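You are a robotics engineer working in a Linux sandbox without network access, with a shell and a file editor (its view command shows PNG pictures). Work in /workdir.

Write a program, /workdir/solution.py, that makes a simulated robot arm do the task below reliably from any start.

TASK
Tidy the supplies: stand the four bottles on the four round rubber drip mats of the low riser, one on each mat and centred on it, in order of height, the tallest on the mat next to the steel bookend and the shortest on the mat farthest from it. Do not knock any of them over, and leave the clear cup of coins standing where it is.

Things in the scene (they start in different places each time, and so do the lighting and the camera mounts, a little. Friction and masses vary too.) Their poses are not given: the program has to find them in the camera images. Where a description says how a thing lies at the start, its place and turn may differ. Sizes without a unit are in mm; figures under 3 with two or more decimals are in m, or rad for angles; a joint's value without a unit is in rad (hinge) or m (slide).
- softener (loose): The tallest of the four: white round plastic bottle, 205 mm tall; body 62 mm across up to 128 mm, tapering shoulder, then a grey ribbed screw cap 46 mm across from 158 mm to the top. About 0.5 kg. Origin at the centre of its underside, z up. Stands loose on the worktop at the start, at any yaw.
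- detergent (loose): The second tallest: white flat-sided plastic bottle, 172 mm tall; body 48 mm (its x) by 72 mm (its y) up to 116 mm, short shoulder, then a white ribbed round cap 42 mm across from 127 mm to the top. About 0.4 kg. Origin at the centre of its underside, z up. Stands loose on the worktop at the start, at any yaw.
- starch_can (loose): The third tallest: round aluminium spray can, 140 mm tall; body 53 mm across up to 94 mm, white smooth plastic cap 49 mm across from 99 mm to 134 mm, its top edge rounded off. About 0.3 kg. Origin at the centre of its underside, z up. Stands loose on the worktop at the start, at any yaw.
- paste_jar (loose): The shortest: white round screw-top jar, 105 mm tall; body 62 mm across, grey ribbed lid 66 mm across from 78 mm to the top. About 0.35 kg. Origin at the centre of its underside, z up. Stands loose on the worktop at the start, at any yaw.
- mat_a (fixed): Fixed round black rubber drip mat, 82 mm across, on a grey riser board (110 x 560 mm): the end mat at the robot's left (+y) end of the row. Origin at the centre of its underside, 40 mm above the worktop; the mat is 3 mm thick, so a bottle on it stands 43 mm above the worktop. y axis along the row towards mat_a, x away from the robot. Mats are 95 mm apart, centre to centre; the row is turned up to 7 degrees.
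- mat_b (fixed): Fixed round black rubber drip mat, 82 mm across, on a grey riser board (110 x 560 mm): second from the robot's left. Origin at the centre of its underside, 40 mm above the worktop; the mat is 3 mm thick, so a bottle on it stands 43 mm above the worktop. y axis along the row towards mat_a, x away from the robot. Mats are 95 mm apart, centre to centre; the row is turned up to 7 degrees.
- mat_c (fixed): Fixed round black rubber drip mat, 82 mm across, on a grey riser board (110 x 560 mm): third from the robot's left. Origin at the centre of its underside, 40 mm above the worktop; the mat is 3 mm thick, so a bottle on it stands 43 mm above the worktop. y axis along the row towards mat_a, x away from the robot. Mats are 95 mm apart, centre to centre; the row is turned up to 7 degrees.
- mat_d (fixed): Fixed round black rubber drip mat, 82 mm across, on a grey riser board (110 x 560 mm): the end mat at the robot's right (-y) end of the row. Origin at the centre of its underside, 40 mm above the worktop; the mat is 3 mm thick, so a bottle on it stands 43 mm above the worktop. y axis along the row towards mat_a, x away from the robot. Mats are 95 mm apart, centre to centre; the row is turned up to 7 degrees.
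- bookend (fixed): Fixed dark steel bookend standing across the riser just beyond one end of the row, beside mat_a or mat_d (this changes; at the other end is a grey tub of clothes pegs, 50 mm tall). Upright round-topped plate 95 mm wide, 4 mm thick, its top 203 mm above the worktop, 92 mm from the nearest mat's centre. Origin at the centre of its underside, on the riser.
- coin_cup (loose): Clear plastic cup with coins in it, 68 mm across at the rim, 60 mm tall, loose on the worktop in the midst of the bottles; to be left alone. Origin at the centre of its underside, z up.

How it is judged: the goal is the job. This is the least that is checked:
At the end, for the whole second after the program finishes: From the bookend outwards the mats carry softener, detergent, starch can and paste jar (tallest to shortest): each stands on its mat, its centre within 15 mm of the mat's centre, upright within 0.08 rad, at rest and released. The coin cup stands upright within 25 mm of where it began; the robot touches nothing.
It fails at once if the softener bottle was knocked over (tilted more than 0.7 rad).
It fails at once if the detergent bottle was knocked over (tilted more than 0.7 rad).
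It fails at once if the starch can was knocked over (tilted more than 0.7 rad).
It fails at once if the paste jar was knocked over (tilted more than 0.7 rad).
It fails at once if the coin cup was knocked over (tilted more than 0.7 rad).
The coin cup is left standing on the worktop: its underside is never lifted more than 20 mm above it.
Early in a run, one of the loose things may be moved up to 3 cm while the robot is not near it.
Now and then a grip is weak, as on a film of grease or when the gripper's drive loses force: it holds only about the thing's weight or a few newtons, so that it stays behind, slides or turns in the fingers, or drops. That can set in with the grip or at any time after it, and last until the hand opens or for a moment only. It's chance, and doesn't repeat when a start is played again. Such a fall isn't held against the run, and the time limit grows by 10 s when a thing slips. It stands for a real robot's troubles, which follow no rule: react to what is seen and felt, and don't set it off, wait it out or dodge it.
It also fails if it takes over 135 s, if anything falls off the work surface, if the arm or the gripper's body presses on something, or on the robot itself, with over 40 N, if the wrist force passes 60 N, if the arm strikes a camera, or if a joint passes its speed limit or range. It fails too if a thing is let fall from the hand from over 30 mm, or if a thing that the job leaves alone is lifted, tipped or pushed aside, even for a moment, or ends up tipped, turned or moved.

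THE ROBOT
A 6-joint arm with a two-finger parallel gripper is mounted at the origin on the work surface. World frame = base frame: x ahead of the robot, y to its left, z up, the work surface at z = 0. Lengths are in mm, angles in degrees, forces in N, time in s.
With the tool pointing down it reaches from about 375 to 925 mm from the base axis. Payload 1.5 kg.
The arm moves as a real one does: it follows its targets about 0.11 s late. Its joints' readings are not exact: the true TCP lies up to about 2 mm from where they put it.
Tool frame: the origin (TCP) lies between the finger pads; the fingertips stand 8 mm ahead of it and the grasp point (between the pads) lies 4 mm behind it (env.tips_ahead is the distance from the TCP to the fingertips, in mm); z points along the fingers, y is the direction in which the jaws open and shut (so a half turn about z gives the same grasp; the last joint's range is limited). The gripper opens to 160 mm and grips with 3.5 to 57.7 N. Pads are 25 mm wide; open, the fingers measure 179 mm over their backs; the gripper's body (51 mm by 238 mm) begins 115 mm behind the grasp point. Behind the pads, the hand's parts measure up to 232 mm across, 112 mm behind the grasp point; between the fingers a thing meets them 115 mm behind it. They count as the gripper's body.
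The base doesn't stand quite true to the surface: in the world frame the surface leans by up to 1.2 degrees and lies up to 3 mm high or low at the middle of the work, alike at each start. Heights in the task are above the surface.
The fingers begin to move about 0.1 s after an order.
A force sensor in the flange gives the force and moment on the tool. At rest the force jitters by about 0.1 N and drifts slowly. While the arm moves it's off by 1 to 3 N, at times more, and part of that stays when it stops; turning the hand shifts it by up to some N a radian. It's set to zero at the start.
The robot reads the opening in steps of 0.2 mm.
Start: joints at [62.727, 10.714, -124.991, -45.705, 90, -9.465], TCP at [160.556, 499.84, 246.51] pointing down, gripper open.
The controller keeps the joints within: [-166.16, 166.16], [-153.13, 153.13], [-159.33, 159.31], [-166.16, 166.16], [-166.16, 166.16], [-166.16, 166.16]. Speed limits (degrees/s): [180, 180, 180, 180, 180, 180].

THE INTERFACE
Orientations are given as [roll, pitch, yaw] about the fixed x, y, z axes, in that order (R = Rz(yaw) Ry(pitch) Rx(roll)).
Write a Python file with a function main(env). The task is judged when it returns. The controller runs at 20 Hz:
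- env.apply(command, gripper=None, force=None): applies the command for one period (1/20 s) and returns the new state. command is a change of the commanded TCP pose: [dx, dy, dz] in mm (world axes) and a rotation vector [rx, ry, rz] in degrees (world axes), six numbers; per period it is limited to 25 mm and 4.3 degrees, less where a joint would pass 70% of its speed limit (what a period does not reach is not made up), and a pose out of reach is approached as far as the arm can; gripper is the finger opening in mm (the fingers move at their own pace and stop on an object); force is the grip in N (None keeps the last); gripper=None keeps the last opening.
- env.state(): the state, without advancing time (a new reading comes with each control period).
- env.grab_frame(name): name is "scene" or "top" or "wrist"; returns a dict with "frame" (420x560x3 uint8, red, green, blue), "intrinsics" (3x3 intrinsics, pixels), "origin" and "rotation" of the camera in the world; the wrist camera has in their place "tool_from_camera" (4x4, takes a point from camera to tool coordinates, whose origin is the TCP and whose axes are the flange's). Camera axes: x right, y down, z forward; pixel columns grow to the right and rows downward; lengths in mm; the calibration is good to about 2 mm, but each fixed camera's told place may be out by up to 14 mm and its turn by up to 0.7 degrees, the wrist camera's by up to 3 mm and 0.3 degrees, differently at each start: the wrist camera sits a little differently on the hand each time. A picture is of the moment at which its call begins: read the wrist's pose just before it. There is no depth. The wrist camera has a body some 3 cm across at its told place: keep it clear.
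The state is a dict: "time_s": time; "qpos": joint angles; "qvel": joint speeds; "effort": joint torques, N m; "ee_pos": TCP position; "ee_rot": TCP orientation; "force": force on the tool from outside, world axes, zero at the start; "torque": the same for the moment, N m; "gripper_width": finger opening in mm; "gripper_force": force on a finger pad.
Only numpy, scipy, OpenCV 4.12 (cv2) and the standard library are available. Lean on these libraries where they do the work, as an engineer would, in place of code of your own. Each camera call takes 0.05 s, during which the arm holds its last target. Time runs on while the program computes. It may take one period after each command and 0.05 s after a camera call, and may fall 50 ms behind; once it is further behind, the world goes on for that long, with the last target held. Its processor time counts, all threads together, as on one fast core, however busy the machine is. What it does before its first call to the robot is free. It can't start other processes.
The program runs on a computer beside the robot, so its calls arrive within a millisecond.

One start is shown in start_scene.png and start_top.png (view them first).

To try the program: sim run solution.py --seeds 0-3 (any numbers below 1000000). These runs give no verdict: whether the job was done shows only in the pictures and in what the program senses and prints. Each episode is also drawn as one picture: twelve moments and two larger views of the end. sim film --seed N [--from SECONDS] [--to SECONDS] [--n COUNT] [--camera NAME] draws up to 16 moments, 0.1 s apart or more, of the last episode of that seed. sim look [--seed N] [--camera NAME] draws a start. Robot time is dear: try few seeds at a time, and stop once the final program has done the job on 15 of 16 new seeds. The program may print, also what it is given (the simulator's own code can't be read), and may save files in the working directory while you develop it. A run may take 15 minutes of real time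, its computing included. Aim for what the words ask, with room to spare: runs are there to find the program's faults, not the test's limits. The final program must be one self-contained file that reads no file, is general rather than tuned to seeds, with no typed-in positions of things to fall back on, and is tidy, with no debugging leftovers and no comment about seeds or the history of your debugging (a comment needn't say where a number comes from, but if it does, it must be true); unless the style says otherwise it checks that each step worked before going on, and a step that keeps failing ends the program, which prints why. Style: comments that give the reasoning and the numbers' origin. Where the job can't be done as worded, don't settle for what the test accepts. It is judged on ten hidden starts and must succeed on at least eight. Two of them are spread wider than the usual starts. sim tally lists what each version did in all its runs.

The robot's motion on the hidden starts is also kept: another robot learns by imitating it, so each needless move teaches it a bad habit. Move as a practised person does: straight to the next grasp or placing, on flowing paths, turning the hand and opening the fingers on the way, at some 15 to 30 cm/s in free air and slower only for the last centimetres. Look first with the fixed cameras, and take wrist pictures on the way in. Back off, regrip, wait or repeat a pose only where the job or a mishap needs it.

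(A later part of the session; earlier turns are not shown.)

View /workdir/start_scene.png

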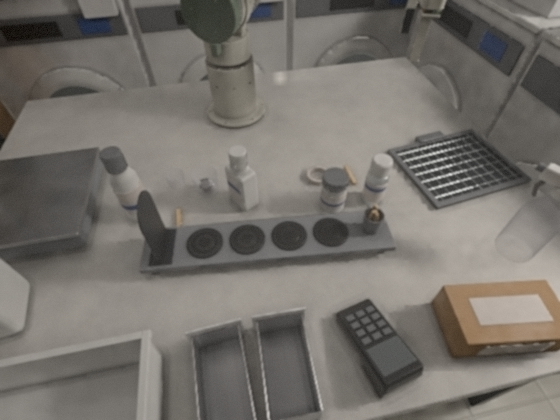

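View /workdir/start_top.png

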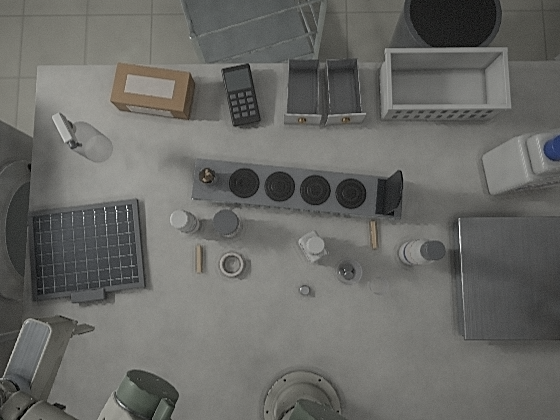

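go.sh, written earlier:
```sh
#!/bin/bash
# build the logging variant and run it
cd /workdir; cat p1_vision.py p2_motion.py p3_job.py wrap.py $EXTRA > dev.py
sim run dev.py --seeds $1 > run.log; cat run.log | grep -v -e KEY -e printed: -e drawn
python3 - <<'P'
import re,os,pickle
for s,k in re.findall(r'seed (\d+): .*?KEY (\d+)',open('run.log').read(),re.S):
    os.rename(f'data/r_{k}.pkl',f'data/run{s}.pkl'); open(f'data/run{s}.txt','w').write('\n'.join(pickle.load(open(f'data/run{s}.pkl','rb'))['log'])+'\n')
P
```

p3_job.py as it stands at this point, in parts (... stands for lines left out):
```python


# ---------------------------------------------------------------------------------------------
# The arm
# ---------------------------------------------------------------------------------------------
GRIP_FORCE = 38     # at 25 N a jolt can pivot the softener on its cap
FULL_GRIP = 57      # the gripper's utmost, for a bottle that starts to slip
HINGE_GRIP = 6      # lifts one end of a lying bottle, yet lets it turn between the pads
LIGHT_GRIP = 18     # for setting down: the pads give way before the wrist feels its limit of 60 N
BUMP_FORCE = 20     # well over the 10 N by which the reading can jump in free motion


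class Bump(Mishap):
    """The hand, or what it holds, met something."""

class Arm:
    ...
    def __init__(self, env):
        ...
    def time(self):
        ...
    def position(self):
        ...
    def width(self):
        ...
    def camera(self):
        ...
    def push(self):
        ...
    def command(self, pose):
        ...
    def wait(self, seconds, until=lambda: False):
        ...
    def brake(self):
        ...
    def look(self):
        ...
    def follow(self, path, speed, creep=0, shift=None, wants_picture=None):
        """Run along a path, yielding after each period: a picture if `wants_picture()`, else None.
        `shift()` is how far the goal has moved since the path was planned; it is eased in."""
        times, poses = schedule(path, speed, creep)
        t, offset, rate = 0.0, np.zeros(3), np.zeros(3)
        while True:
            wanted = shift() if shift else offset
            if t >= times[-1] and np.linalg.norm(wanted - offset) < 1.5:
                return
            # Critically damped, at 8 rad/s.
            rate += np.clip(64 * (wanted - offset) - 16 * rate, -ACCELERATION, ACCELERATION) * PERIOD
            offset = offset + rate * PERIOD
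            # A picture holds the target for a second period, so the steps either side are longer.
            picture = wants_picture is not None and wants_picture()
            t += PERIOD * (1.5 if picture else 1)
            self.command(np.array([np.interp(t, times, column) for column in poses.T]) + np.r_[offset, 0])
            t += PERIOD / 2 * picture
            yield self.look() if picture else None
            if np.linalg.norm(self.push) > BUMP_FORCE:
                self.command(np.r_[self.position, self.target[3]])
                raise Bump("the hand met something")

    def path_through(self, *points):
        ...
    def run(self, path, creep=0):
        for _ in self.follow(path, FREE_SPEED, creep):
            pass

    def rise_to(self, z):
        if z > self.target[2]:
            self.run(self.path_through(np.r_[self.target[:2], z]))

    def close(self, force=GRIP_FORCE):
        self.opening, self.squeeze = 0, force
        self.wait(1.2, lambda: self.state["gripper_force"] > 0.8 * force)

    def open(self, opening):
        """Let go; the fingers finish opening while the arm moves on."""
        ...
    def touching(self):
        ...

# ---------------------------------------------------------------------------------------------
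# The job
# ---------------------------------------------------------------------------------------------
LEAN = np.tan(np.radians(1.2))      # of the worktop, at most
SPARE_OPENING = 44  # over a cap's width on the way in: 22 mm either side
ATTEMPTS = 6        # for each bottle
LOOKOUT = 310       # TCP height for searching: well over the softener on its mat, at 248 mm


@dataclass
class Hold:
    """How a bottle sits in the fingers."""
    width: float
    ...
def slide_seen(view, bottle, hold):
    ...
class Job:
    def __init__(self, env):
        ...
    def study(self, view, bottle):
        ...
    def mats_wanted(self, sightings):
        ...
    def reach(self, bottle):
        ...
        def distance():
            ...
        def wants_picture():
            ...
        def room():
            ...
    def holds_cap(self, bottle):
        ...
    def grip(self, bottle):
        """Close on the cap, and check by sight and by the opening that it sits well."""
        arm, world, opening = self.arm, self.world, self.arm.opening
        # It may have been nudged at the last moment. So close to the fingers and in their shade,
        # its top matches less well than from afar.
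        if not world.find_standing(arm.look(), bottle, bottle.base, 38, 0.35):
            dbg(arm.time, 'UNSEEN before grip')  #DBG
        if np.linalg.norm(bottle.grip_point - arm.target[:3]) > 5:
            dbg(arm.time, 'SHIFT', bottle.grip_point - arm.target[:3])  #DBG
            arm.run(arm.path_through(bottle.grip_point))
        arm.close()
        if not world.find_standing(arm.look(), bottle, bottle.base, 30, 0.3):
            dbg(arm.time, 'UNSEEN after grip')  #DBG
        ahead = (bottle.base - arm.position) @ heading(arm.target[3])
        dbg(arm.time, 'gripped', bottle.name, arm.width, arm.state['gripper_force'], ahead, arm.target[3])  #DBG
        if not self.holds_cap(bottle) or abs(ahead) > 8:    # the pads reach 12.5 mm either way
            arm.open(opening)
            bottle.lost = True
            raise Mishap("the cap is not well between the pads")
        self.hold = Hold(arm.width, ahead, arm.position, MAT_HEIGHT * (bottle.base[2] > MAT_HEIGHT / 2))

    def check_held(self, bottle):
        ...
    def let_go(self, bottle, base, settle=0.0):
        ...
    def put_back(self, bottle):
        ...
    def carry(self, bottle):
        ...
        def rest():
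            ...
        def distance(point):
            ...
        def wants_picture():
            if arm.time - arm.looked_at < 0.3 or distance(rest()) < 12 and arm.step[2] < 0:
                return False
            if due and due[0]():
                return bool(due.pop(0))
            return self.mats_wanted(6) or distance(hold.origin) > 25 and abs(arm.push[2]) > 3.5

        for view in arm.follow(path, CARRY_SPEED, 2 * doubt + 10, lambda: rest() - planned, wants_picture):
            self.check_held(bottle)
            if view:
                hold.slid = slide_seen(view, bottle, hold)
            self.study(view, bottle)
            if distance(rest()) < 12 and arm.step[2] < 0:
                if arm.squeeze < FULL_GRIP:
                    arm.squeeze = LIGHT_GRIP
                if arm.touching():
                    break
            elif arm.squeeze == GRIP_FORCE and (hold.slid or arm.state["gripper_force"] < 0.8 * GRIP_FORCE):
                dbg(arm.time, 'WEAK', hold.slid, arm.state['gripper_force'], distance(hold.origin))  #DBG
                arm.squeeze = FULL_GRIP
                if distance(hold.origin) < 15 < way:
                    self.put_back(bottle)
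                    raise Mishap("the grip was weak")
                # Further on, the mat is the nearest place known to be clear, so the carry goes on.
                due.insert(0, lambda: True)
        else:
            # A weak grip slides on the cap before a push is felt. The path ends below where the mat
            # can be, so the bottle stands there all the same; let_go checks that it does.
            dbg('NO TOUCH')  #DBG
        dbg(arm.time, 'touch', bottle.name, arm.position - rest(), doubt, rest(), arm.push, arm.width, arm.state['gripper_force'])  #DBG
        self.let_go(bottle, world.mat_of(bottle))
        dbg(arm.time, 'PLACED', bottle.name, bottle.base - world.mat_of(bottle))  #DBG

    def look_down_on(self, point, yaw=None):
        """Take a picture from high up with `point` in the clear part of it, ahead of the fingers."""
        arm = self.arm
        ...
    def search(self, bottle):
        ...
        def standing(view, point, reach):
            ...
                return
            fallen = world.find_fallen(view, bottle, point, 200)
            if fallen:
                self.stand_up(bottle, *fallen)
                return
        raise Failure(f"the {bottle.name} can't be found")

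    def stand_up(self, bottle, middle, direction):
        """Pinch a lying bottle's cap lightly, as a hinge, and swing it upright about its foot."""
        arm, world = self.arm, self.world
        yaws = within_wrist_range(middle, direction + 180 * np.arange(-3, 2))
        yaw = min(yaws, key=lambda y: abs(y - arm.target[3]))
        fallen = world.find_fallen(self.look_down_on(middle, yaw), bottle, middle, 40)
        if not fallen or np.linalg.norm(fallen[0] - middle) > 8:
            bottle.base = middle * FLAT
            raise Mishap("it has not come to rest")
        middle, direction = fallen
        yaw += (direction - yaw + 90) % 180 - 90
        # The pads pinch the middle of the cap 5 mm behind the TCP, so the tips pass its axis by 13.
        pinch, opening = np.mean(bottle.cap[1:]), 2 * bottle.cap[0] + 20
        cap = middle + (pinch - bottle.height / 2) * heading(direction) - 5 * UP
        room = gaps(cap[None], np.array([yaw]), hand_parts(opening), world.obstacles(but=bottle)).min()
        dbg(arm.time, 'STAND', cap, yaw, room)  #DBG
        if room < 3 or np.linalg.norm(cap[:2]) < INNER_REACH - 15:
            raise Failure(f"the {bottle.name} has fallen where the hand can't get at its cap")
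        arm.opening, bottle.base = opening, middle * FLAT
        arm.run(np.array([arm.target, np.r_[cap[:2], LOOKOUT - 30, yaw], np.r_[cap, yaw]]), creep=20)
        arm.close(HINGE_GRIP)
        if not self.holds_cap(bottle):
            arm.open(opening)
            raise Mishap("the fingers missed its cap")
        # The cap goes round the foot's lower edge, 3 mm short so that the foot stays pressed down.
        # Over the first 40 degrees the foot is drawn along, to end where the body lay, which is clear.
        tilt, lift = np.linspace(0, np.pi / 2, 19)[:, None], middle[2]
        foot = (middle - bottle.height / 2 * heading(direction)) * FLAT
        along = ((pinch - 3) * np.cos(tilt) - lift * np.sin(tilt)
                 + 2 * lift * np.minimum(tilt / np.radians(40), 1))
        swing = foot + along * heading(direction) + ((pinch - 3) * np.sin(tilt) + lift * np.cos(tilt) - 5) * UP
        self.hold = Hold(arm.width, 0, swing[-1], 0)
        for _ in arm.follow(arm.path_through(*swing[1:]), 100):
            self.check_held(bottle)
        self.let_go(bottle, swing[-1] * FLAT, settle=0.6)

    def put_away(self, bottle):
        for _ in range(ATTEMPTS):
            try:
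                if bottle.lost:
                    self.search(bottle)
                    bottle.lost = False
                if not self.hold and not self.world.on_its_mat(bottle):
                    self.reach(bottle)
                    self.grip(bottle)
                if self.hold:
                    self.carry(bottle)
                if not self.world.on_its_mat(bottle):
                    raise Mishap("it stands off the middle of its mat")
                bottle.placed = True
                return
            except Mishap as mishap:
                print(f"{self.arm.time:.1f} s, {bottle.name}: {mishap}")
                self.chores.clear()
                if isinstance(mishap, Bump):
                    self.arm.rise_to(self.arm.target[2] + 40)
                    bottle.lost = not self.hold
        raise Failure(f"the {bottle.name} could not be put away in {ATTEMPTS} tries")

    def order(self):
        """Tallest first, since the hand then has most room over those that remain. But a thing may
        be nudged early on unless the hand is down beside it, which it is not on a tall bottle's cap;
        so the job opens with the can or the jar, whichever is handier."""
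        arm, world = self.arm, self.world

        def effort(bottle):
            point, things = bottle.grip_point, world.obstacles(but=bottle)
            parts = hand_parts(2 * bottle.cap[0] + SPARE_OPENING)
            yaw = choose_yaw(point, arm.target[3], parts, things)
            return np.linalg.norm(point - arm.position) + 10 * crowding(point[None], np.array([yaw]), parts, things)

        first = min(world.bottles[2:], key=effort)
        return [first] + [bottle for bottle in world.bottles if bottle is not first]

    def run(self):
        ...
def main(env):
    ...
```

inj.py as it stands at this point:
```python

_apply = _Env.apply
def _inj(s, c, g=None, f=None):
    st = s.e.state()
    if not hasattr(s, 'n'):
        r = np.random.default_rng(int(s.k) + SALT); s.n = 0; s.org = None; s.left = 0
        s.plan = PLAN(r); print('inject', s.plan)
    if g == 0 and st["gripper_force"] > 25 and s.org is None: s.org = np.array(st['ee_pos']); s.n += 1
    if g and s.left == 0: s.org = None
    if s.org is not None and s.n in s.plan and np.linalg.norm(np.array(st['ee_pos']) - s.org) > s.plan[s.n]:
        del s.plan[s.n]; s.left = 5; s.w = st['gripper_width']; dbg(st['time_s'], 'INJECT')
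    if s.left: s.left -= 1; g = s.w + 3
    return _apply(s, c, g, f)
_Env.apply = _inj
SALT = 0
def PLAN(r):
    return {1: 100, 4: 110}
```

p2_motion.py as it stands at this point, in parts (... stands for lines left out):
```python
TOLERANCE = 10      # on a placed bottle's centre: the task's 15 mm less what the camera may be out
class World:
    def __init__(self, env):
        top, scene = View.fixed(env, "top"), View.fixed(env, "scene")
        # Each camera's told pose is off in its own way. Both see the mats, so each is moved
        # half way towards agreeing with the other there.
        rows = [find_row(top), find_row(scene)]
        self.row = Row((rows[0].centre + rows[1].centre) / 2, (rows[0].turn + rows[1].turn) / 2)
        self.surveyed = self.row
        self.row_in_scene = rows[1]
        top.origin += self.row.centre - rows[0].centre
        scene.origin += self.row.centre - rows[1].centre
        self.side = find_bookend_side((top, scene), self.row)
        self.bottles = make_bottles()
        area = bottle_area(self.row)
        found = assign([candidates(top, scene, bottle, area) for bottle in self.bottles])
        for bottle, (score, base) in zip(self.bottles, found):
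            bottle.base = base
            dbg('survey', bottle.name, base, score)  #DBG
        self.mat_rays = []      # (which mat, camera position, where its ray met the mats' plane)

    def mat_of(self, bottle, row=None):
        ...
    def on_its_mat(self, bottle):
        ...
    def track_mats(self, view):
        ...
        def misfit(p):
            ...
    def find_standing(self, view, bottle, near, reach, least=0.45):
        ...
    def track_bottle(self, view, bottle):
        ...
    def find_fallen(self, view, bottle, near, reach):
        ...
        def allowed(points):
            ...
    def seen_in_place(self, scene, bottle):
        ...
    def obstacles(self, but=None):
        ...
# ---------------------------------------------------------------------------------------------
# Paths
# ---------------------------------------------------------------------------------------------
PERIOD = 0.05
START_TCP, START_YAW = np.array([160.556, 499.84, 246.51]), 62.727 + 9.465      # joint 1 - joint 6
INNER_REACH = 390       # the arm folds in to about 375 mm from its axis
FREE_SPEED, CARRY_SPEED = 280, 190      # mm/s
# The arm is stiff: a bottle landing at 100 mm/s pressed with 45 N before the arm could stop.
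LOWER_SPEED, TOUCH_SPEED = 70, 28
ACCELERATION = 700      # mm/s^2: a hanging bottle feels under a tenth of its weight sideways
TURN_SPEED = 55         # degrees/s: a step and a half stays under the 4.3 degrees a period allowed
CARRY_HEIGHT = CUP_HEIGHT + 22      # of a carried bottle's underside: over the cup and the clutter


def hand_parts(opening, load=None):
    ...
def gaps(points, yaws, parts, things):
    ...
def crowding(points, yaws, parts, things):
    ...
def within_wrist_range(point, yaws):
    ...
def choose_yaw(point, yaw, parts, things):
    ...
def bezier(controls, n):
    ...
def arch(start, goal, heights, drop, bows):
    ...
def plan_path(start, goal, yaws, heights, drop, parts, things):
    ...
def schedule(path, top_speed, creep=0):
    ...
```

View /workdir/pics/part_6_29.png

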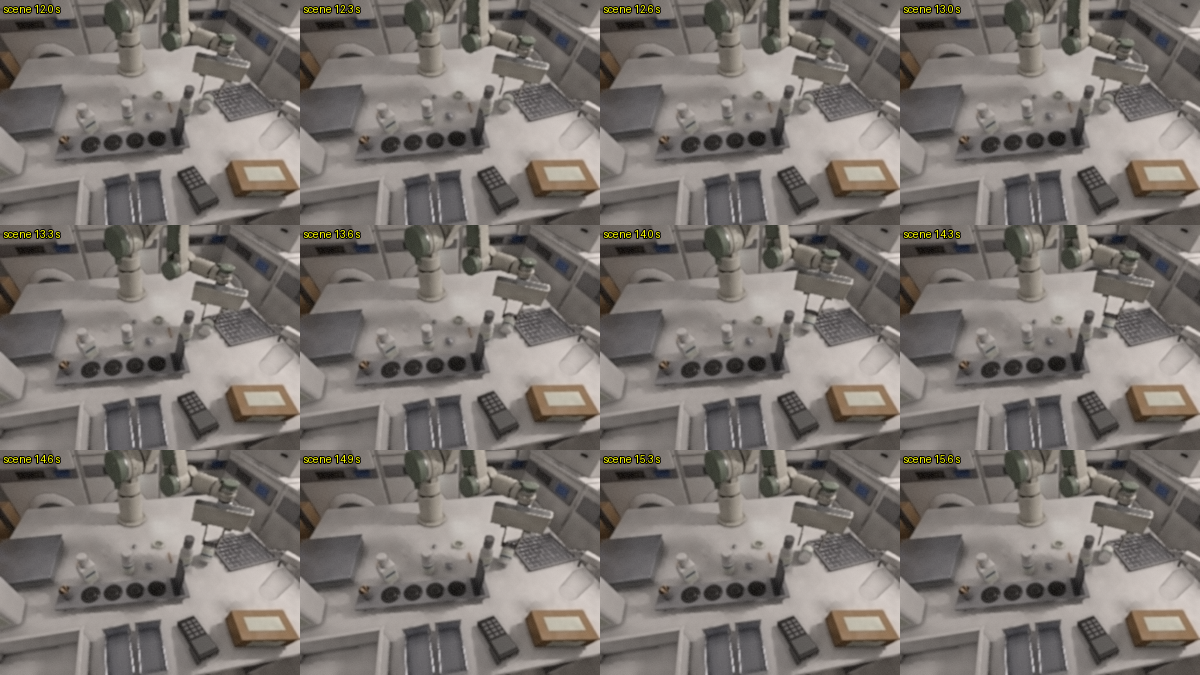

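```bash
cd /workdir; cp p3_job.py p3_job.bak; python3 - <<'P'
s=open('p3_job.py').read()
def rep(a,b):
    global s
    assert s.count(a)==1,a
    s=s.replace(a,b)
rep('''HINGE_GRIP = 6      # lifts one end of a lying bottle, yet lets it turn between the pads
''','''HINGE_GRIP = 4.5    # lifts one end of a lying bottle, yet lets it turn between the pads
''')
rep('''                self.command(np.r_[self.position, self.target[3]])
                raise Bump''','''                self.command(np.r_[self.position, self.target[3]])
                self.forces.clear()     # so that the push easing off is not taken for another
                raise Bump''')
rep('''    def close(self, force''','''    def pitch(self, turn):
        """Turn the hand about the TCP by a rotation vector, smoothly and within TURN_SPEED."""
        periods = int(np.pi / 2 * np.linalg.norm(turn) / TURN_SPEED / PERIOD) + 1
        for share in np.diff(-np.cos(np.linspace(0, np.pi, periods + 1)) / 2):
            self.state = self.env.apply(np.r_[0, 0, 0, share * turn], self.opening, self.squeeze)
            self.forces.append(np.array(self.state["force"]))
        self.wait(0.3)      # the force reading shifts with the turn

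    def close(self, force''')
a=s.index('    def stand_up('); b=s.index('    def put_away(')
s=s[:a]+'''    def stand_up(self, bottle, middle, direction):
        """Stand a lying bottle up by its cap, where it lies. Pinched lightly and lifted, it turns
        between the pads until their friction stops it, short of upright. So it is only raised to
        a slant that way; then it is held firmly, and the hand turns it the rest."""
        arm, world = self.arm, self.world
        yaws = within_wrist_range(middle, direction + 180 * np.arange(-3, 2))
        yaw = min(yaws, key=lambda y: abs(y - arm.target[3]))
        fallen = world.find_fallen(self.look_down_on(middle, yaw), bottle, middle, 40)
        if not fallen or np.linalg.norm(fallen[0] - middle) > 8:
            bottle.base = middle * FLAT
            raise Mishap("it has not come to rest")
        middle, direction = fallen
        yaw += (direction - yaw + 90) % 180 - 90

        # The pads pinch the middle of the cap, 5 mm behind the TCP. The cap goes round the foot's
        # lower edge, which is drawn along a little so that it can't jam.
        pinch, radius, axis = np.mean(bottle.cap[1:]), middle[2], heading(direction)
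        raised = np.radians(np.linspace(0, 90 - SLANT, 13))[:, None]
        along = pinch * np.cos(raised) + radius * (1.5 * raised - np.sin(raised)) - bottle.height / 2
        arc = middle * FLAT + along * axis + (pinch * np.sin(raised) + radius * np.cos(raised) - 5) * UP
        # The hand leans away from the base, since the arm can't fold far in: before the firm
        # turn if the cap points outwards, otherwise after it.
        righting, outwards = SLANT * np.cross(axis, UP), np.sign(axis @ middle)
        opening, things = 2 * bottle.cap[0] + 20, world.obstacles(but=bottle)
        leaning = arc[-1] + 116 * (np.sin(np.radians(SLANT)) * outwards * axis - 0.25 * UP)
        room = min(gaps(arc, np.full(len(arc), yaw), hand_parts(opening), things).min(),
                   gaps(leaning[None], np.array([yaw]), hand_parts(opening)[1:], things).min())
        fingers = arc[0] + np.outer([-1, 1], opening / 2 * np.cross(axis, UP))
        dbg(arm.time, 'STAND', arc[0], yaw, room, outwards)  #DBG
        if room < 3 or world.row.on_riser(fingers, 15).any() or np.hypot(*arc.T[:2]).min() < INNER_REACH - 15:
            raise Failure(f"the {bottle.name} has fallen where the hand can't get at its cap")

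        arm.opening, bottle.base = opening, middle * FLAT
        arm.run(np.array([arm.target, np.r_[arc[0, :2], LOOKOUT - 30, yaw], np.r_[arc[0], yaw]]), creep=20)
        arm.close(HINGE_GRIP)
        if not self.holds_cap(bottle):
            arm.open(opening)
            raise Mishap("the fingers missed its cap")
        self.hold = Hold(arm.width, 0, arc[-1], 0)
        for _ in arm.follow(arm.path_through(*arc[1:]), 100):
            self.check_held(bottle)
        if outwards > 0:
            arm.pitch(-righting)
        arm.close()
        arm.rise_to(np.hypot(pinch, bottle.girth))      # its foot swings 5 mm clear
        arm.pitch(righting)
        arm.squeeze = LIGHT_GRIP
        for _ in arm.follow(arm.path_through(arc[-1] * FLAT + (pinch - 10) * UP), TOUCH_SPEED):
            if arm.touching():
                break
        if outwards <= 0:
            arm.open(opening)
            arm.pitch(-righting)
        self.let_go(bottle, arc[-1] * FLAT, settle=0.5)

'''+s[b:]
rep('''LOOKOUT = 310 ''','''SLANT = 30          # from upright, to which a fallen bottle is raised before the hand turns it
LOOKOUT = 310 ''')
rep('''                self.forces.clear()     # so that the push easing off is not taken for another
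''','''                # The push easing off must not be taken for another.
                self.wait(0.5)
''')
open('p3_job.py','w').write(s)
P
sed -i 's/return {1: 100, 4: 110}/return {1: 100}/' inj.py
EXTRA=inj.py ./go.sh 29; EXTRA=inj.py ./go.sh 20;  EXTRA=inj.py ./go.sh 27; for s in 29 20 27; do grep -e STAND -e lying -e INJECT data/run$s.txt; done
```

```text
seed 29: ran (32.92 s, 0.28 s of it while the program computed)
  peaks (forces smoothed over 0.04 s; joint_speed as a share of its limit): {'wrist_N': 15.86, 'joint_speed': 0.34}
    inject {1: 100}
    4.9 s, paste jar: it slipped out of the fingers
    All four bottles stand on their mats.
    [[-0.9, -0.8], [-1.0, -0.9], [0.0, -1.0], [-1.4, -4.5]]
1 run
seed 20: ran (42.81 s, 0.36 s of it while the program computed)
  peaks (forces smoothed over 0.04 s; joint_speed as a share of its limit): {'wrist_N': 16.83, 'joint_speed': 0.38}
    inject {1: 100}
    4.6 s, paste jar: it slipped out of the fingers
    All four bottles stand on their mats.
    [[-6.5, -2.2], [-2.0, -1.0], [-1.0, 1.0], [-0.8, 1.7]]
1 run
seed 27: ran (48.28 s, 0.43 s of it while the program computed)
  peaks (forces smoothed over 0.04 s; joint_speed as a share of its limit): {'wrist_N': 16.34, 'joint_speed': 0.57}
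    inject {1: 100}
    5.5 s, starch can: it slipped out of the fingers
    All four bottles stand on their mats.
    [[-3.0, -0.9], [-0.9, -3.0], [-1.8, -1.0], [-3.0, -1.0]]
1 run
4.22 INJECT
3.88 INJECT
6.78 lying paste jar 0.66 [387.56 272.47  33.  ] 110.00
10.56 lying paste jar 0.64 [386.56 273.47  33.  ] 111.00
10.56 STAND [372.94 308.95  28.  ] -69.00 44.78 1.00
4.80 INJECT
7.70 lying starch can 0.69 [435.58 113.57  27.  ] 176.00
12.13 lying starch can 0.55 [431.58 109.57  27.  ] 174.00
12.13 STAND [384.84 114.48  22.  ] -6.00 66.00 -1.00
```

```bash
cd /workdir; sed -i 's/return {1: 100}/return {int(r.integers(2,4)): 100}/' inj.py; EXTRA=inj.py ./go.sh 30-33; for s in 30 31 32 33; do echo $s; grep -e STAND -e lying -e INJECT data/run$s.txt; done
```

```text
seed 30: ran (34.67 s, 0.32 s of it while the program computed)
  peaks (forces smoothed over 0.04 s; joint_speed as a share of its limit): {'wrist_N': 22.82, 'joint_speed': 0.37}
    inject {2: 100}
    12.3 s, softener: it slipped out of the fingers
    All four bottles stand on their mats.
    [[-1.4, -1.3], [-3.0, -2.4], [0.3, -4.4], [-1.0, 0.0]]
seed 31: ran (31.54 s, 2.09 s of it while the program computed)
  peaks (forces smoothed over 0.04 s; joint_speed as a share of its limit): {'wrist_N': 14.42, 'joint_speed': 0.37}
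    inject {3: 100}
    20.0 s, detergent: it slipped out of the fingers
    Stopped: the detergent can't be found
seed 32: ran (13.27 s, 0.68 s of it while the program computed)
  peaks (forces smoothed over 0.04 s; joint_speed as a share of its limit): {'wrist_N': 5.11, 'joint_speed': 0.35}
    inject {2: 100}
    4.3 s, starch can: the grip was weak
    6.6 s, starch can: it slipped out of the fingers
    Stopped: the starch can has fallen where the hand can't get at its cap
seed 33: ran (36.47 s, 0.12 s of it while the program computed)
  peaks (forces smoothed over 0.04 s; joint_speed as a share of its limit): {'wrist_N': 19.11, 'joint_speed': 0.38}
    inject {2: 100}
    12.8 s, softener: it slipped out of the fingers
    All four bottles stand on their mats.
    [[-0.9, -0.2], [-5.0, -2.1], [0.0, 2.0], [1.3, 0.3]]
4 run
30
11.57 INJECT
31
19.26 INJECT
22.26 lying detergent 0.47 [ 525.47 -182.3    36.  ] 336.00
23.77 lying detergent 0.45 [ 476.47 -154.3    24.  ] 154.00
26.28 lying detergent 0.36 [465.47  18.7   24.  ] -4.00
29.59 lying detergent 0.34 [ 532.47 -583.3    36.  ] 83.00
32
5.83 INJECT
8.93 lying starch can 0.68 [374.42 108.92  27.  ] 179.00
11.78 lying starch can 0.70 [375.42 107.92  27.  ] 179.00
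11.78 STAND [328.43 108.74  22.  ] -1.00 -6.80 -1.00
33
12.07 INJECT
```

```bash
cd /workdir; python3 - <<'P'
s=open('p3_job.py').read()
def rep(a,b):
    global s
    assert s.count(a)==1,a
    s=s.replace(a,b)
rep('''        if not world.find_standing(arm.look(), bottle, bottle.base, 38, 0.35):
            dbg(arm.time, 'UNSEEN before grip')  #DBG
''','''        world.find_standing(arm.look(), bottle, bottle.base, 38, 0.35)
''')
rep('''        if not world.find_standing(arm.look(), bottle, bottle.base, 30, 0.3):
            dbg(arm.time, 'UNSEEN after grip')  #DBG
''','''        world.find_standing(arm.look(), bottle, bottle.base, 30, 0.3)   # closing shifts it a little
''')
rep('''        else:
            # A weak grip slides on the cap before a push is felt. The path ends below where the mat
            # can be, so the bottle stands there all the same; let_go checks that it does.
            dbg('NO TOUCH')  #DBG
''','''        # A weak grip may slide on the cap before a push is felt. The path ends below where the mat
        # can be, so the bottle stands there all the same; let_go checks that it does.
''')
rep('''But a thing may
        be nudged early on unless the hand is down beside it, which it is not on a tall bottle's cap;
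        so the job opens with the can or the jar, whichever is handier."""''','''But early on a
        thing may be nudged while the robot is not near it, and on a tall bottle's cap the hand is
        far above its foot; so the job opens with the can or the jar, whichever is handier."""''')
rep('''        leaning = arc[-1] + 116''','''        # Leaning moves the hand's body, 116 mm up, outwards and by about a quarter of that down.
        leaning = arc[-1] + 116''')
rep('''                # The push easing off must not be taken for another.
                self.wait(0.5)
''','''                self.wait(0.5)      # or `push` would take the force easing off for another bump
''')
rep("# at 25 N a jolt can pivot the softener on its cap","# firm enough that a jolt can't pivot the 0.5 kg softener on its cap")
open('p3_job.py','w').write(s)
s=open('p2_motion.py').read()
rep("# The arm is stiff: a bottle landing at 100 mm/s pressed with 45 N before the arm could stop.","# The arm is stiff and 0.11 s late: landing at 100 mm/s presses with some 45 N before it can stop.")
rep('''        for bottle, (score, base) in zip(self.bottles, found):
            bottle.base = base
            dbg('survey', bottle.name, base, score)  #DBG
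''','''        for bottle, (_, base) in zip(self.bottles, found):
            bottle.base = base
            dbg('survey', bottle.name, base, _)  #DBG
''')
open('p2_motion.py','w').write(s)
P
cat p1_vision.py p1b.py p2_motion.py p3_job.py | grep -v '#DBG$' > solution.py
python3 -m py_compile solution.py && grep -n -i -e dbg -e seed -e 'open(' solution.py; python3 -m pyflakes solution.py; wc solution.py; awk 'length>110{print FILENAME": "FNR": "length}' solution.py
python3 - <<'P'
import ast,collections,re
src=open('/workdir/solution.py').read()
t=ast.parse(src)
names=set()
for n in ast.walk(t):
    if isinstance(n,(ast.FunctionDef,ast.ClassDef)): names.add(n.name)
    if isinstance(n,ast.Name) and isinstance(n.ctx,ast.Store): names.add(n.id)
    if isinstance(n,ast.Attribute) and isinstance(n.ctx,ast.Store): names.add(n.attr)
    if isinstance(n,ast.alias): names.add(n.asname or n.name)
print([n for n in names if len(re.findall(r'\b'+n+r'\b',src))<2])
P
sim run solution.py --seeds 200-203
```

```text
853:    def open(self, opening):
987:            arm.open(opening)
1001:        self.arm.open(2 * bottle.cap[0] + 28)
1149:            arm.open(opening)
1164:            arm.open(opening)
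 1228  7840 62483 solution.py
solution.py: 248: 112
solution.py: 473: 119
solution.py: 861: 114
solution.py: 958: 111
solution.py: 1201: 116
['main']
seed 200: ran (30.06 s, 0.51 s of it while the program computed)
  peaks (forces smoothed over 0.04 s; joint_speed as a share of its limit): {'wrist_N': 13.93, 'joint_speed': 0.27}
  printed:
    All four bottles stand on their mats.
seed 201: ran (27.69 s, 0.44 s of it while the program computed)
  peaks (forces smoothed over 0.04 s; joint_speed as a share of its limit): {'wrist_N': 23.77, 'joint_speed': 0.33}
  printed:
    All four bottles stand on their mats.
seed 202: ran (29.27 s, 0.32 s of it while the program computed)
  peaks (forces smoothed over 0.04 s; joint_speed as a share of its limit): {'wrist_N': 26.31, 'joint_speed': 0.31}
  printed:
    All four bottles stand on their mats.
seed 203: ran (28.21 s, 0.21 s of it while the program computed)
  peaks (forces smoothed over 0.04 s; joint_speed as a share of its limit): {'wrist_N': 19.98, 'joint_speed': 0.35}
  printed:
    All four bottles stand on their mats.
seed 200 drawn, picture: /workdir/pics/film_157_200.png
seed 201 drawn, picture: /workdir/pics/film_157_201.png
seed 202 drawn, picture: /workdir/pics/film_157_202.png
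seed 203 drawn, picture: /workdir/pics/film_157_203.png
4 run
```

View /workdir/pics/film_157_200.png

```bash
cd /workdir; sim run solution.py --seeds 204-209
```

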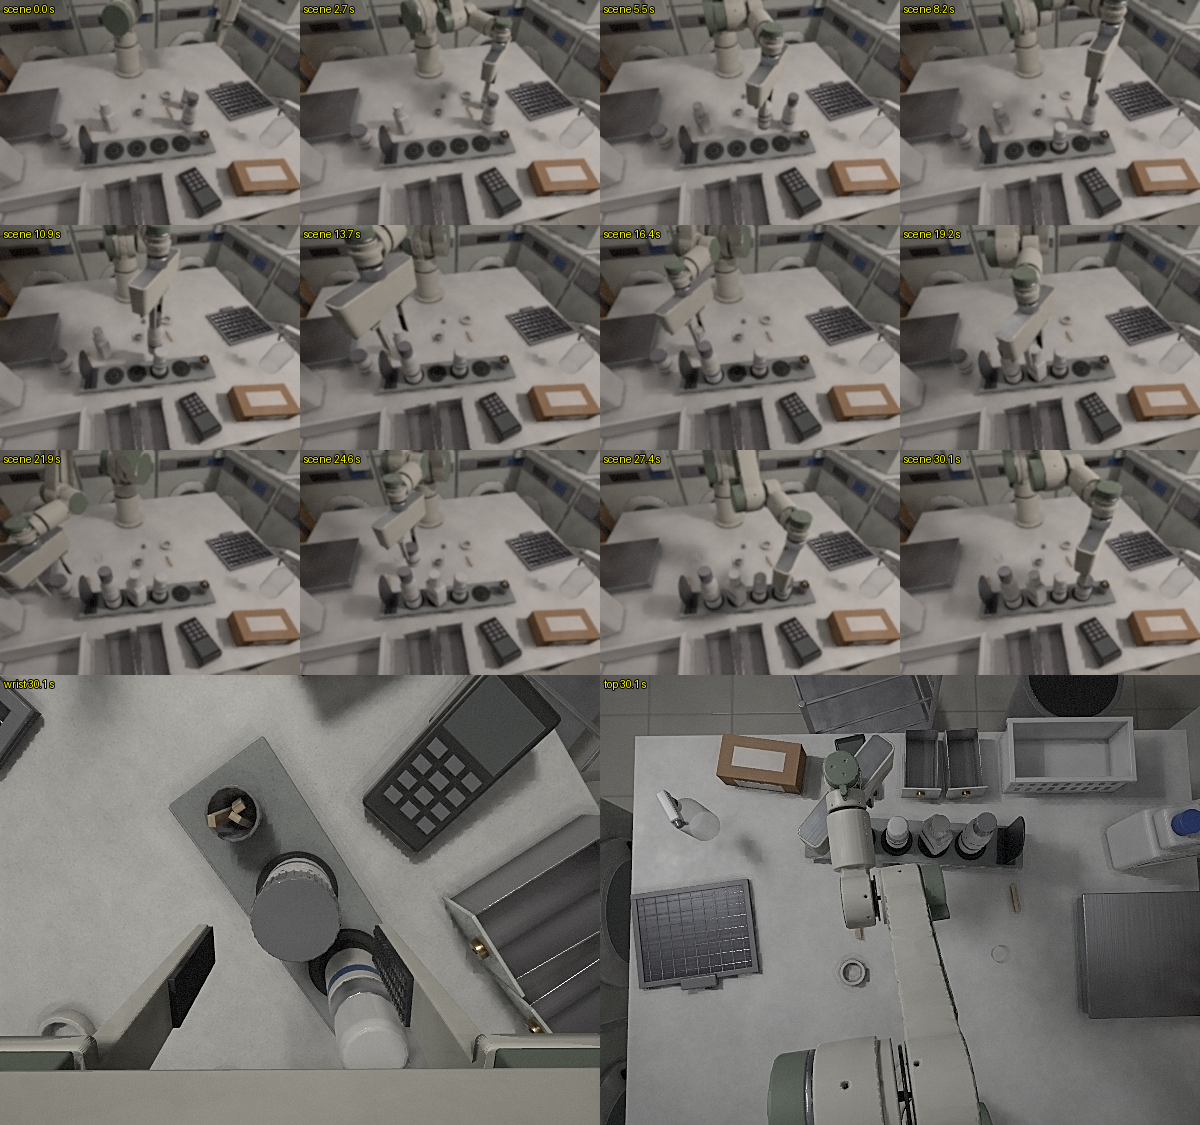

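```text
seed 204: ran (27.66 s, 0.26 s of it while the program computed)
  peaks (forces smoothed over 0.04 s; joint_speed as a share of its limit): {'wrist_N': 13.24, 'joint_speed': 0.38}
  printed:
    All four bottles stand on their mats.
seed 205: ran (29.25 s, 0.25 s of it while the program computed)
  peaks (forces smoothed over 0.04 s; joint_speed as a share of its limit): {'wrist_N': 20.23, 'joint_speed': 0.36}
  printed:
    All four bottles stand on their mats.
seed 206: ran (30.29 s, 0.39 s of it while the program computed)
  peaks (forces smoothed over 0.04 s; joint_speed as a share of its limit): {'wrist_N': 14.66, 'joint_speed': 0.33}
  printed:
    All four bottles stand on their mats.
seed 207: ran (29.75 s, 0.2 s of it while the program computed)
  peaks (forces smoothed over 0.04 s; joint_speed as a share of its limit): {'wrist_N': 11.2, 'joint_speed': 0.32}
  printed:
    All four bottles stand on their mats.
seed 208: ran (28.83 s, 0.38 s of it while the program computed)
  peaks (forces smoothed over 0.04 s; joint_speed as a share of its limit): {'wrist_N': 20.74, 'joint_speed': 0.3}
  printed:
    16.7 s, detergent: the grip was weak
    All four bottles stand on their mats.
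seed 209: ran (29.52 s, 0.22 s of it while the program computed)
  peaks (forces smoothed over 0.04 s; joint_speed as a share of its limit): {'wrist_N': 30.14, 'joint_speed': 0.39}
  printed:
    14.7 s, softener: it is not seen standing where it was set down
    All four bottles stand on their mats.
seed 204 drawn, picture: /workdir/pics/film_163_204.png
seed 205 drawn, picture: /workdir/pics/film_163_205.png
seed 206 drawn, picture: /workdir/pics/film_163_206.png
seed 207 drawn, picture: /workdir/pics/film_163_207.png
seed 208 drawn, picture: /workdir/pics/film_163_208.png
seed 209 drawn, picture: /workdir/pics/film_163_209.png
6 run
```

```bash
cd /workdir; sim run solution.py --seeds 210-215; python3 - <<'P'
import cv2,glob,numpy as np
for name,seeds in (('a',range(200,208)),('b',range(208,216))):
    rows=[]
    for s in seeds:
        im=cv2.imread(glob.glob(f'pics/film_*_{s}.png')[0])
        a=cv2.resize(im[70:190,30:270],None,fx=1.7,fy=1.7,interpolation=cv2.INTER_CUBIC)
        b=cv2.resize(im[520:640,930:1170],None,fx=1.7,fy=1.7,interpolation=cv2.INTER_CUBIC)
        c=cv2.resize(im[770:1010,760:1100],(289,204)); d=cv2.resize(im[675:,:600],(272,204))
        r=np.hstack([a,b,c,d]); cv2.putText(r,str(s),(3,18),0,.6,(0,255,255),2); rows.append(r)
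    cv2.imwrite(f'pics/end_{name}.png',np.vstack(rows))
P
```

```text
seed 210: ran (30.5 s, 0.25 s of it while the program computed)
  peaks (forces smoothed over 0.04 s; joint_speed as a share of its limit): {'wrist_N': 20.4, 'joint_speed': 0.36}
  printed:
    All four bottles stand on their mats.
seed 211: ran (30.84 s, 0.24 s of it while the program computed)
  peaks (forces smoothed over 0.04 s; joint_speed as a share of its limit): {'wrist_N': 21.59, 'joint_speed': 0.31}
  printed:
    All four bottles stand on their mats.
seed 212: ran (30.34 s, 0.19 s of it while the program computed)
  peaks (forces smoothed over 0.04 s; joint_speed as a share of its limit): {'wrist_N': 17.02, 'joint_speed': 0.36}
  printed:
    All four bottles stand on their mats.
seed 213: ran (27.63 s, 0.18 s of it while the program computed)
  peaks (forces smoothed over 0.04 s; joint_speed as a share of its limit): {'wrist_N': 11.66, 'joint_speed': 0.26}
  printed:
    All four bottles stand on their mats.
seed 214: ran (29.79 s, 0.39 s of it while the program computed)
  peaks (forces smoothed over 0.04 s; joint_speed as a share of its limit): {'wrist_N': 18.55, 'joint_speed': 0.39}
  printed:
    All four bottles stand on their mats.
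seed 215: ran (28.77 s, 0.23 s of it while the program computed)
  peaks (forces smoothed over 0.04 s; joint_speed as a share of its limit): {'wrist_N': 17.33, 'joint_speed': 0.35}
  printed:
    All four bottles stand on their mats.
seed 210 drawn, picture: /workdir/pics/film_169_210.png
seed 211 drawn, picture: /workdir/pics/film_169_211.png
seed 212 drawn, picture: /workdir/pics/film_169_212.png
seed 213 drawn, picture: /workdir/pics/film_169_213.png
seed 214 drawn, picture: /workdir/pics/film_169_214.png
seed 215 drawn, picture: /workdir/pics/film_169_215.png
6 run
```

View /workdir/pics/end_a.png

View /workdir/pics/end_b.png

```bash
cd /workdir; sim tally | tail -60; sim film --seed 209 --from 13.2 --to 15.6 --n 12 --camera wrist
```

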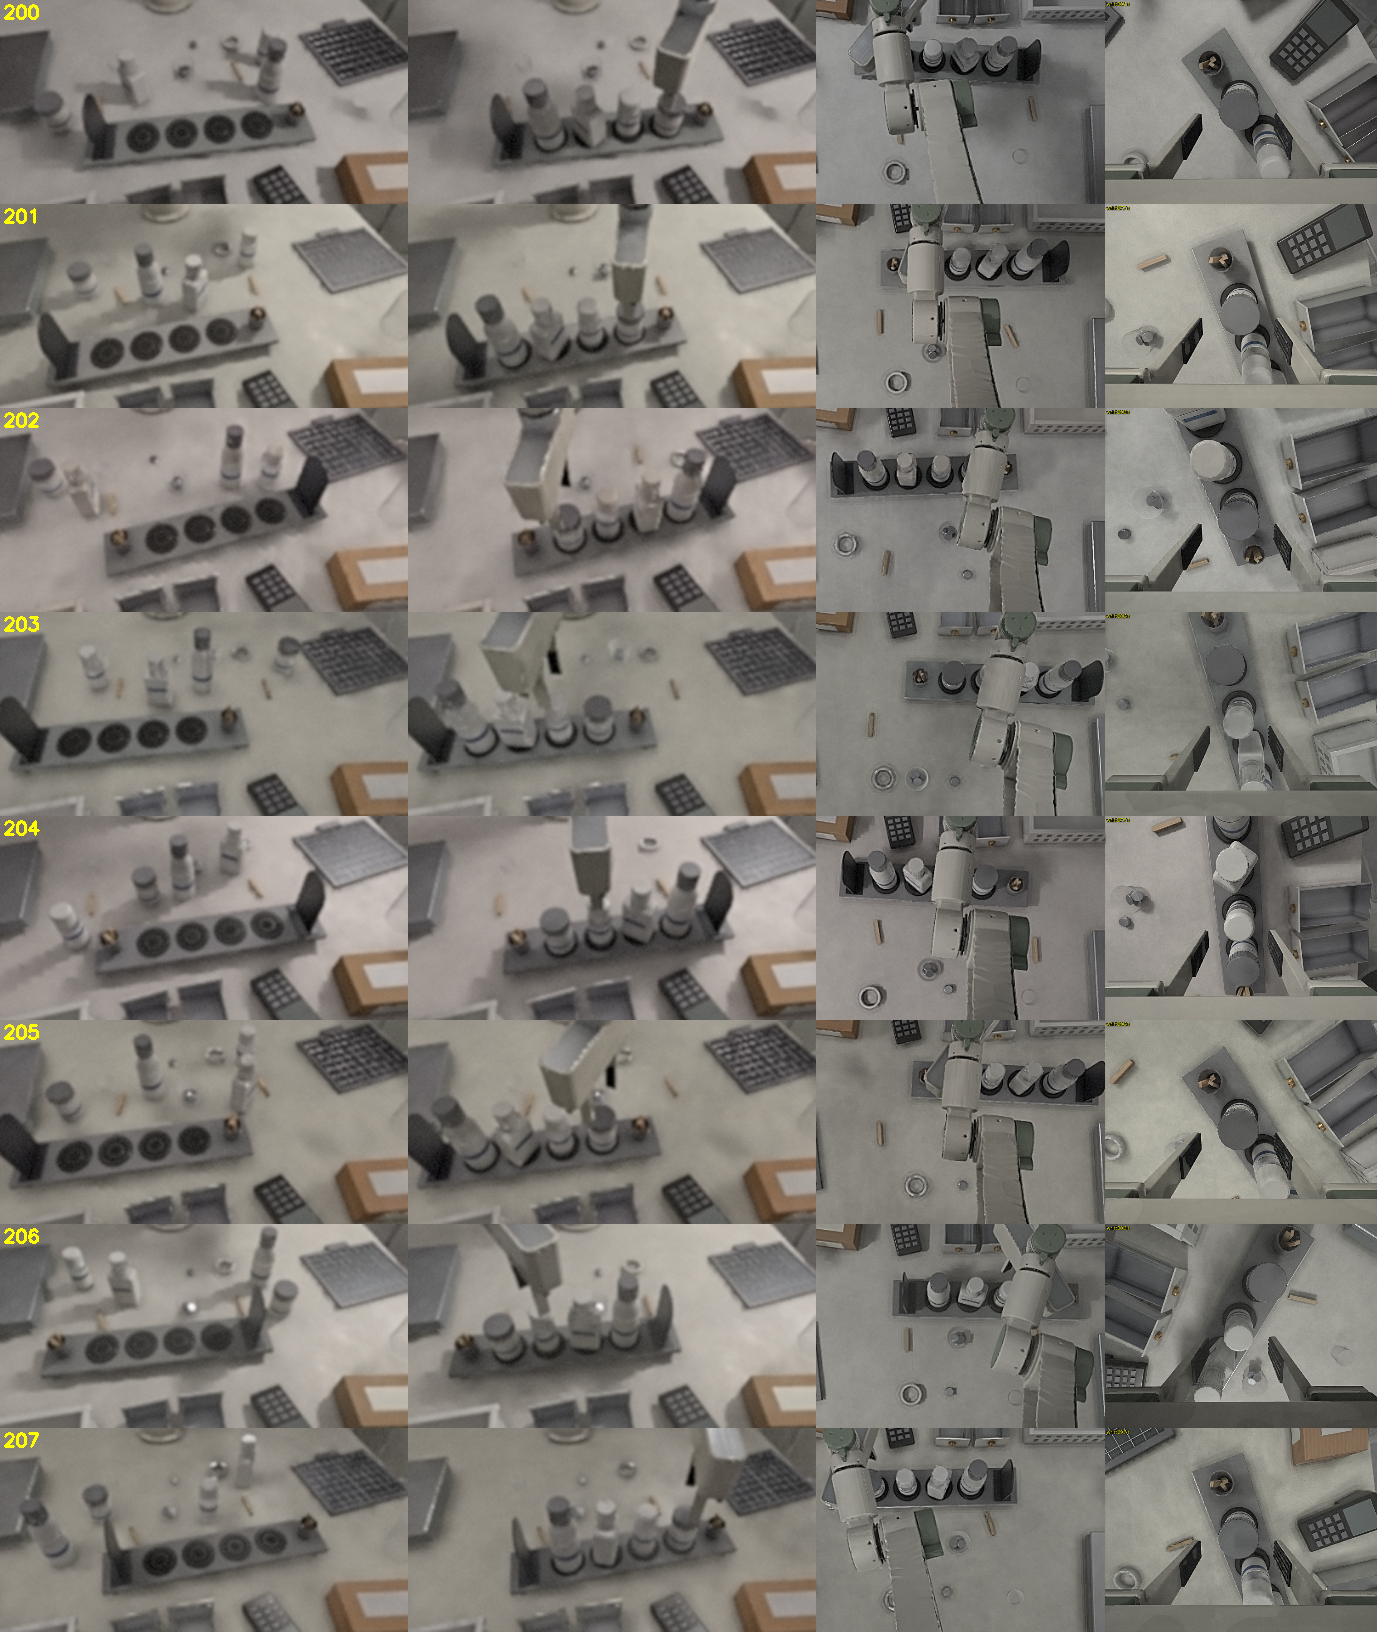

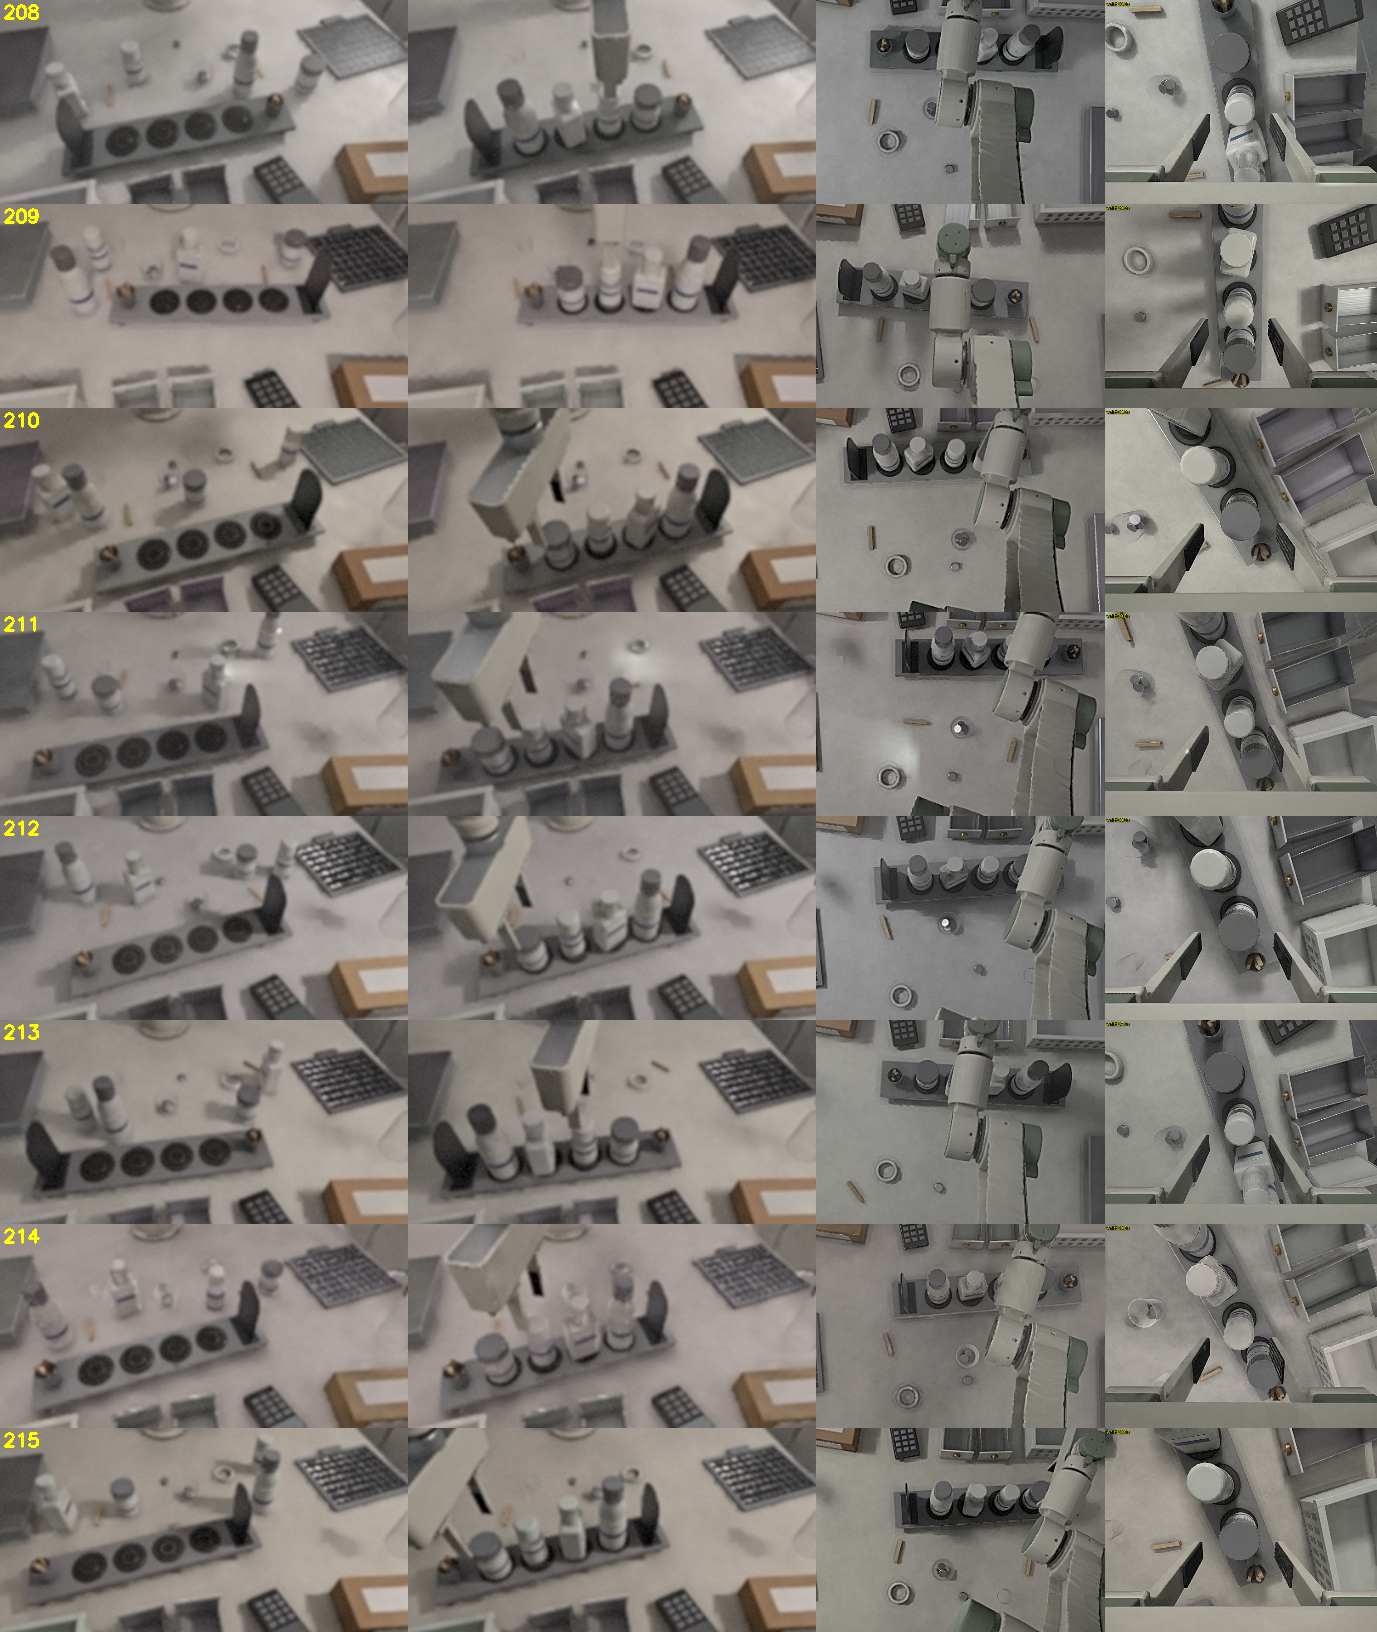

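```text
versions 1-2: 28 runs
version 3, probe.py: 1 runs, on seeds 1; peak wrist force 4 N, highest fall 0 mm, largest shift of a thing to be left alone 0 mm
version 4, dev.py: 2 runs, on seeds 0-1; peak wrist force 62 N, highest fall 0 mm, largest shift of a thing to be left alone 0 mm
version 5, dev.py: 4 runs, on seeds 0-3; peak wrist force 28 N, highest fall 22 mm, largest shift of a thing to be left alone 62 mm
version 6, dev.py: 6 runs, on seeds 0-5; peak wrist force 35 N, highest fall 0 mm, largest shift of a thing to be left alone 0 mm
version 7, dev.py: 6 runs, on seeds 6-11; peak wrist force 13 N, highest fall 130 mm, largest shift of a thing to be left alone 29 mm
version 8, dev.py: 8 runs, on seeds 12-19; peak wrist force 29 N, highest fall 0 mm, largest shift of a thing to be left alone 0 mm
version 9, dev.py: 6 runs, on seeds 20-25; peak wrist force 24 N, highest fall 68 mm, largest shift of a thing to be left alone 65 mm
version 10, cap.py: 80 runs, on seeds 24-103; peak wrist force 0 N, highest fall 0 mm, largest shift of a thing to be left alone 0 mm
version 11, dev.py: 5 runs, on seeds 20,26-29; peak wrist force 52 N, highest fall 96 mm, largest shift of a thing to be left alone 218 mm
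version 12, dev.py: 3 runs, on seeds 20,27,29; peak wrist force 17 N, highest fall 85 mm, largest shift of a thing to be left alone 150 mm
version 13, dev.py: 4 runs, on seeds 30-33; peak wrist force 23 N, highest fall 63 mm, largest shift of a thing to be left alone 32 mm
version 14, solution.py as it stands: 16 runs, on seeds 200-215; peak wrist force 30 N, highest fall 0 mm, largest shift of a thing to be left alone 0 mm
picture: /workdir/pics/part_7_209.png
```

View /workdir/pics/part_7_209.png

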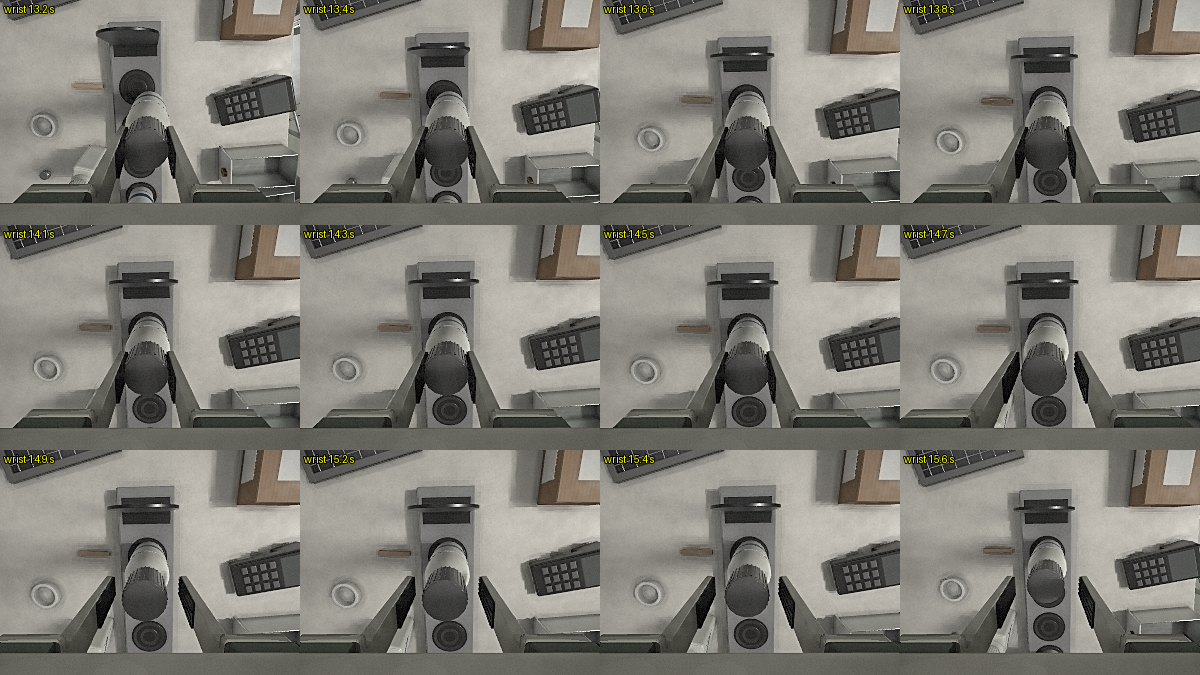

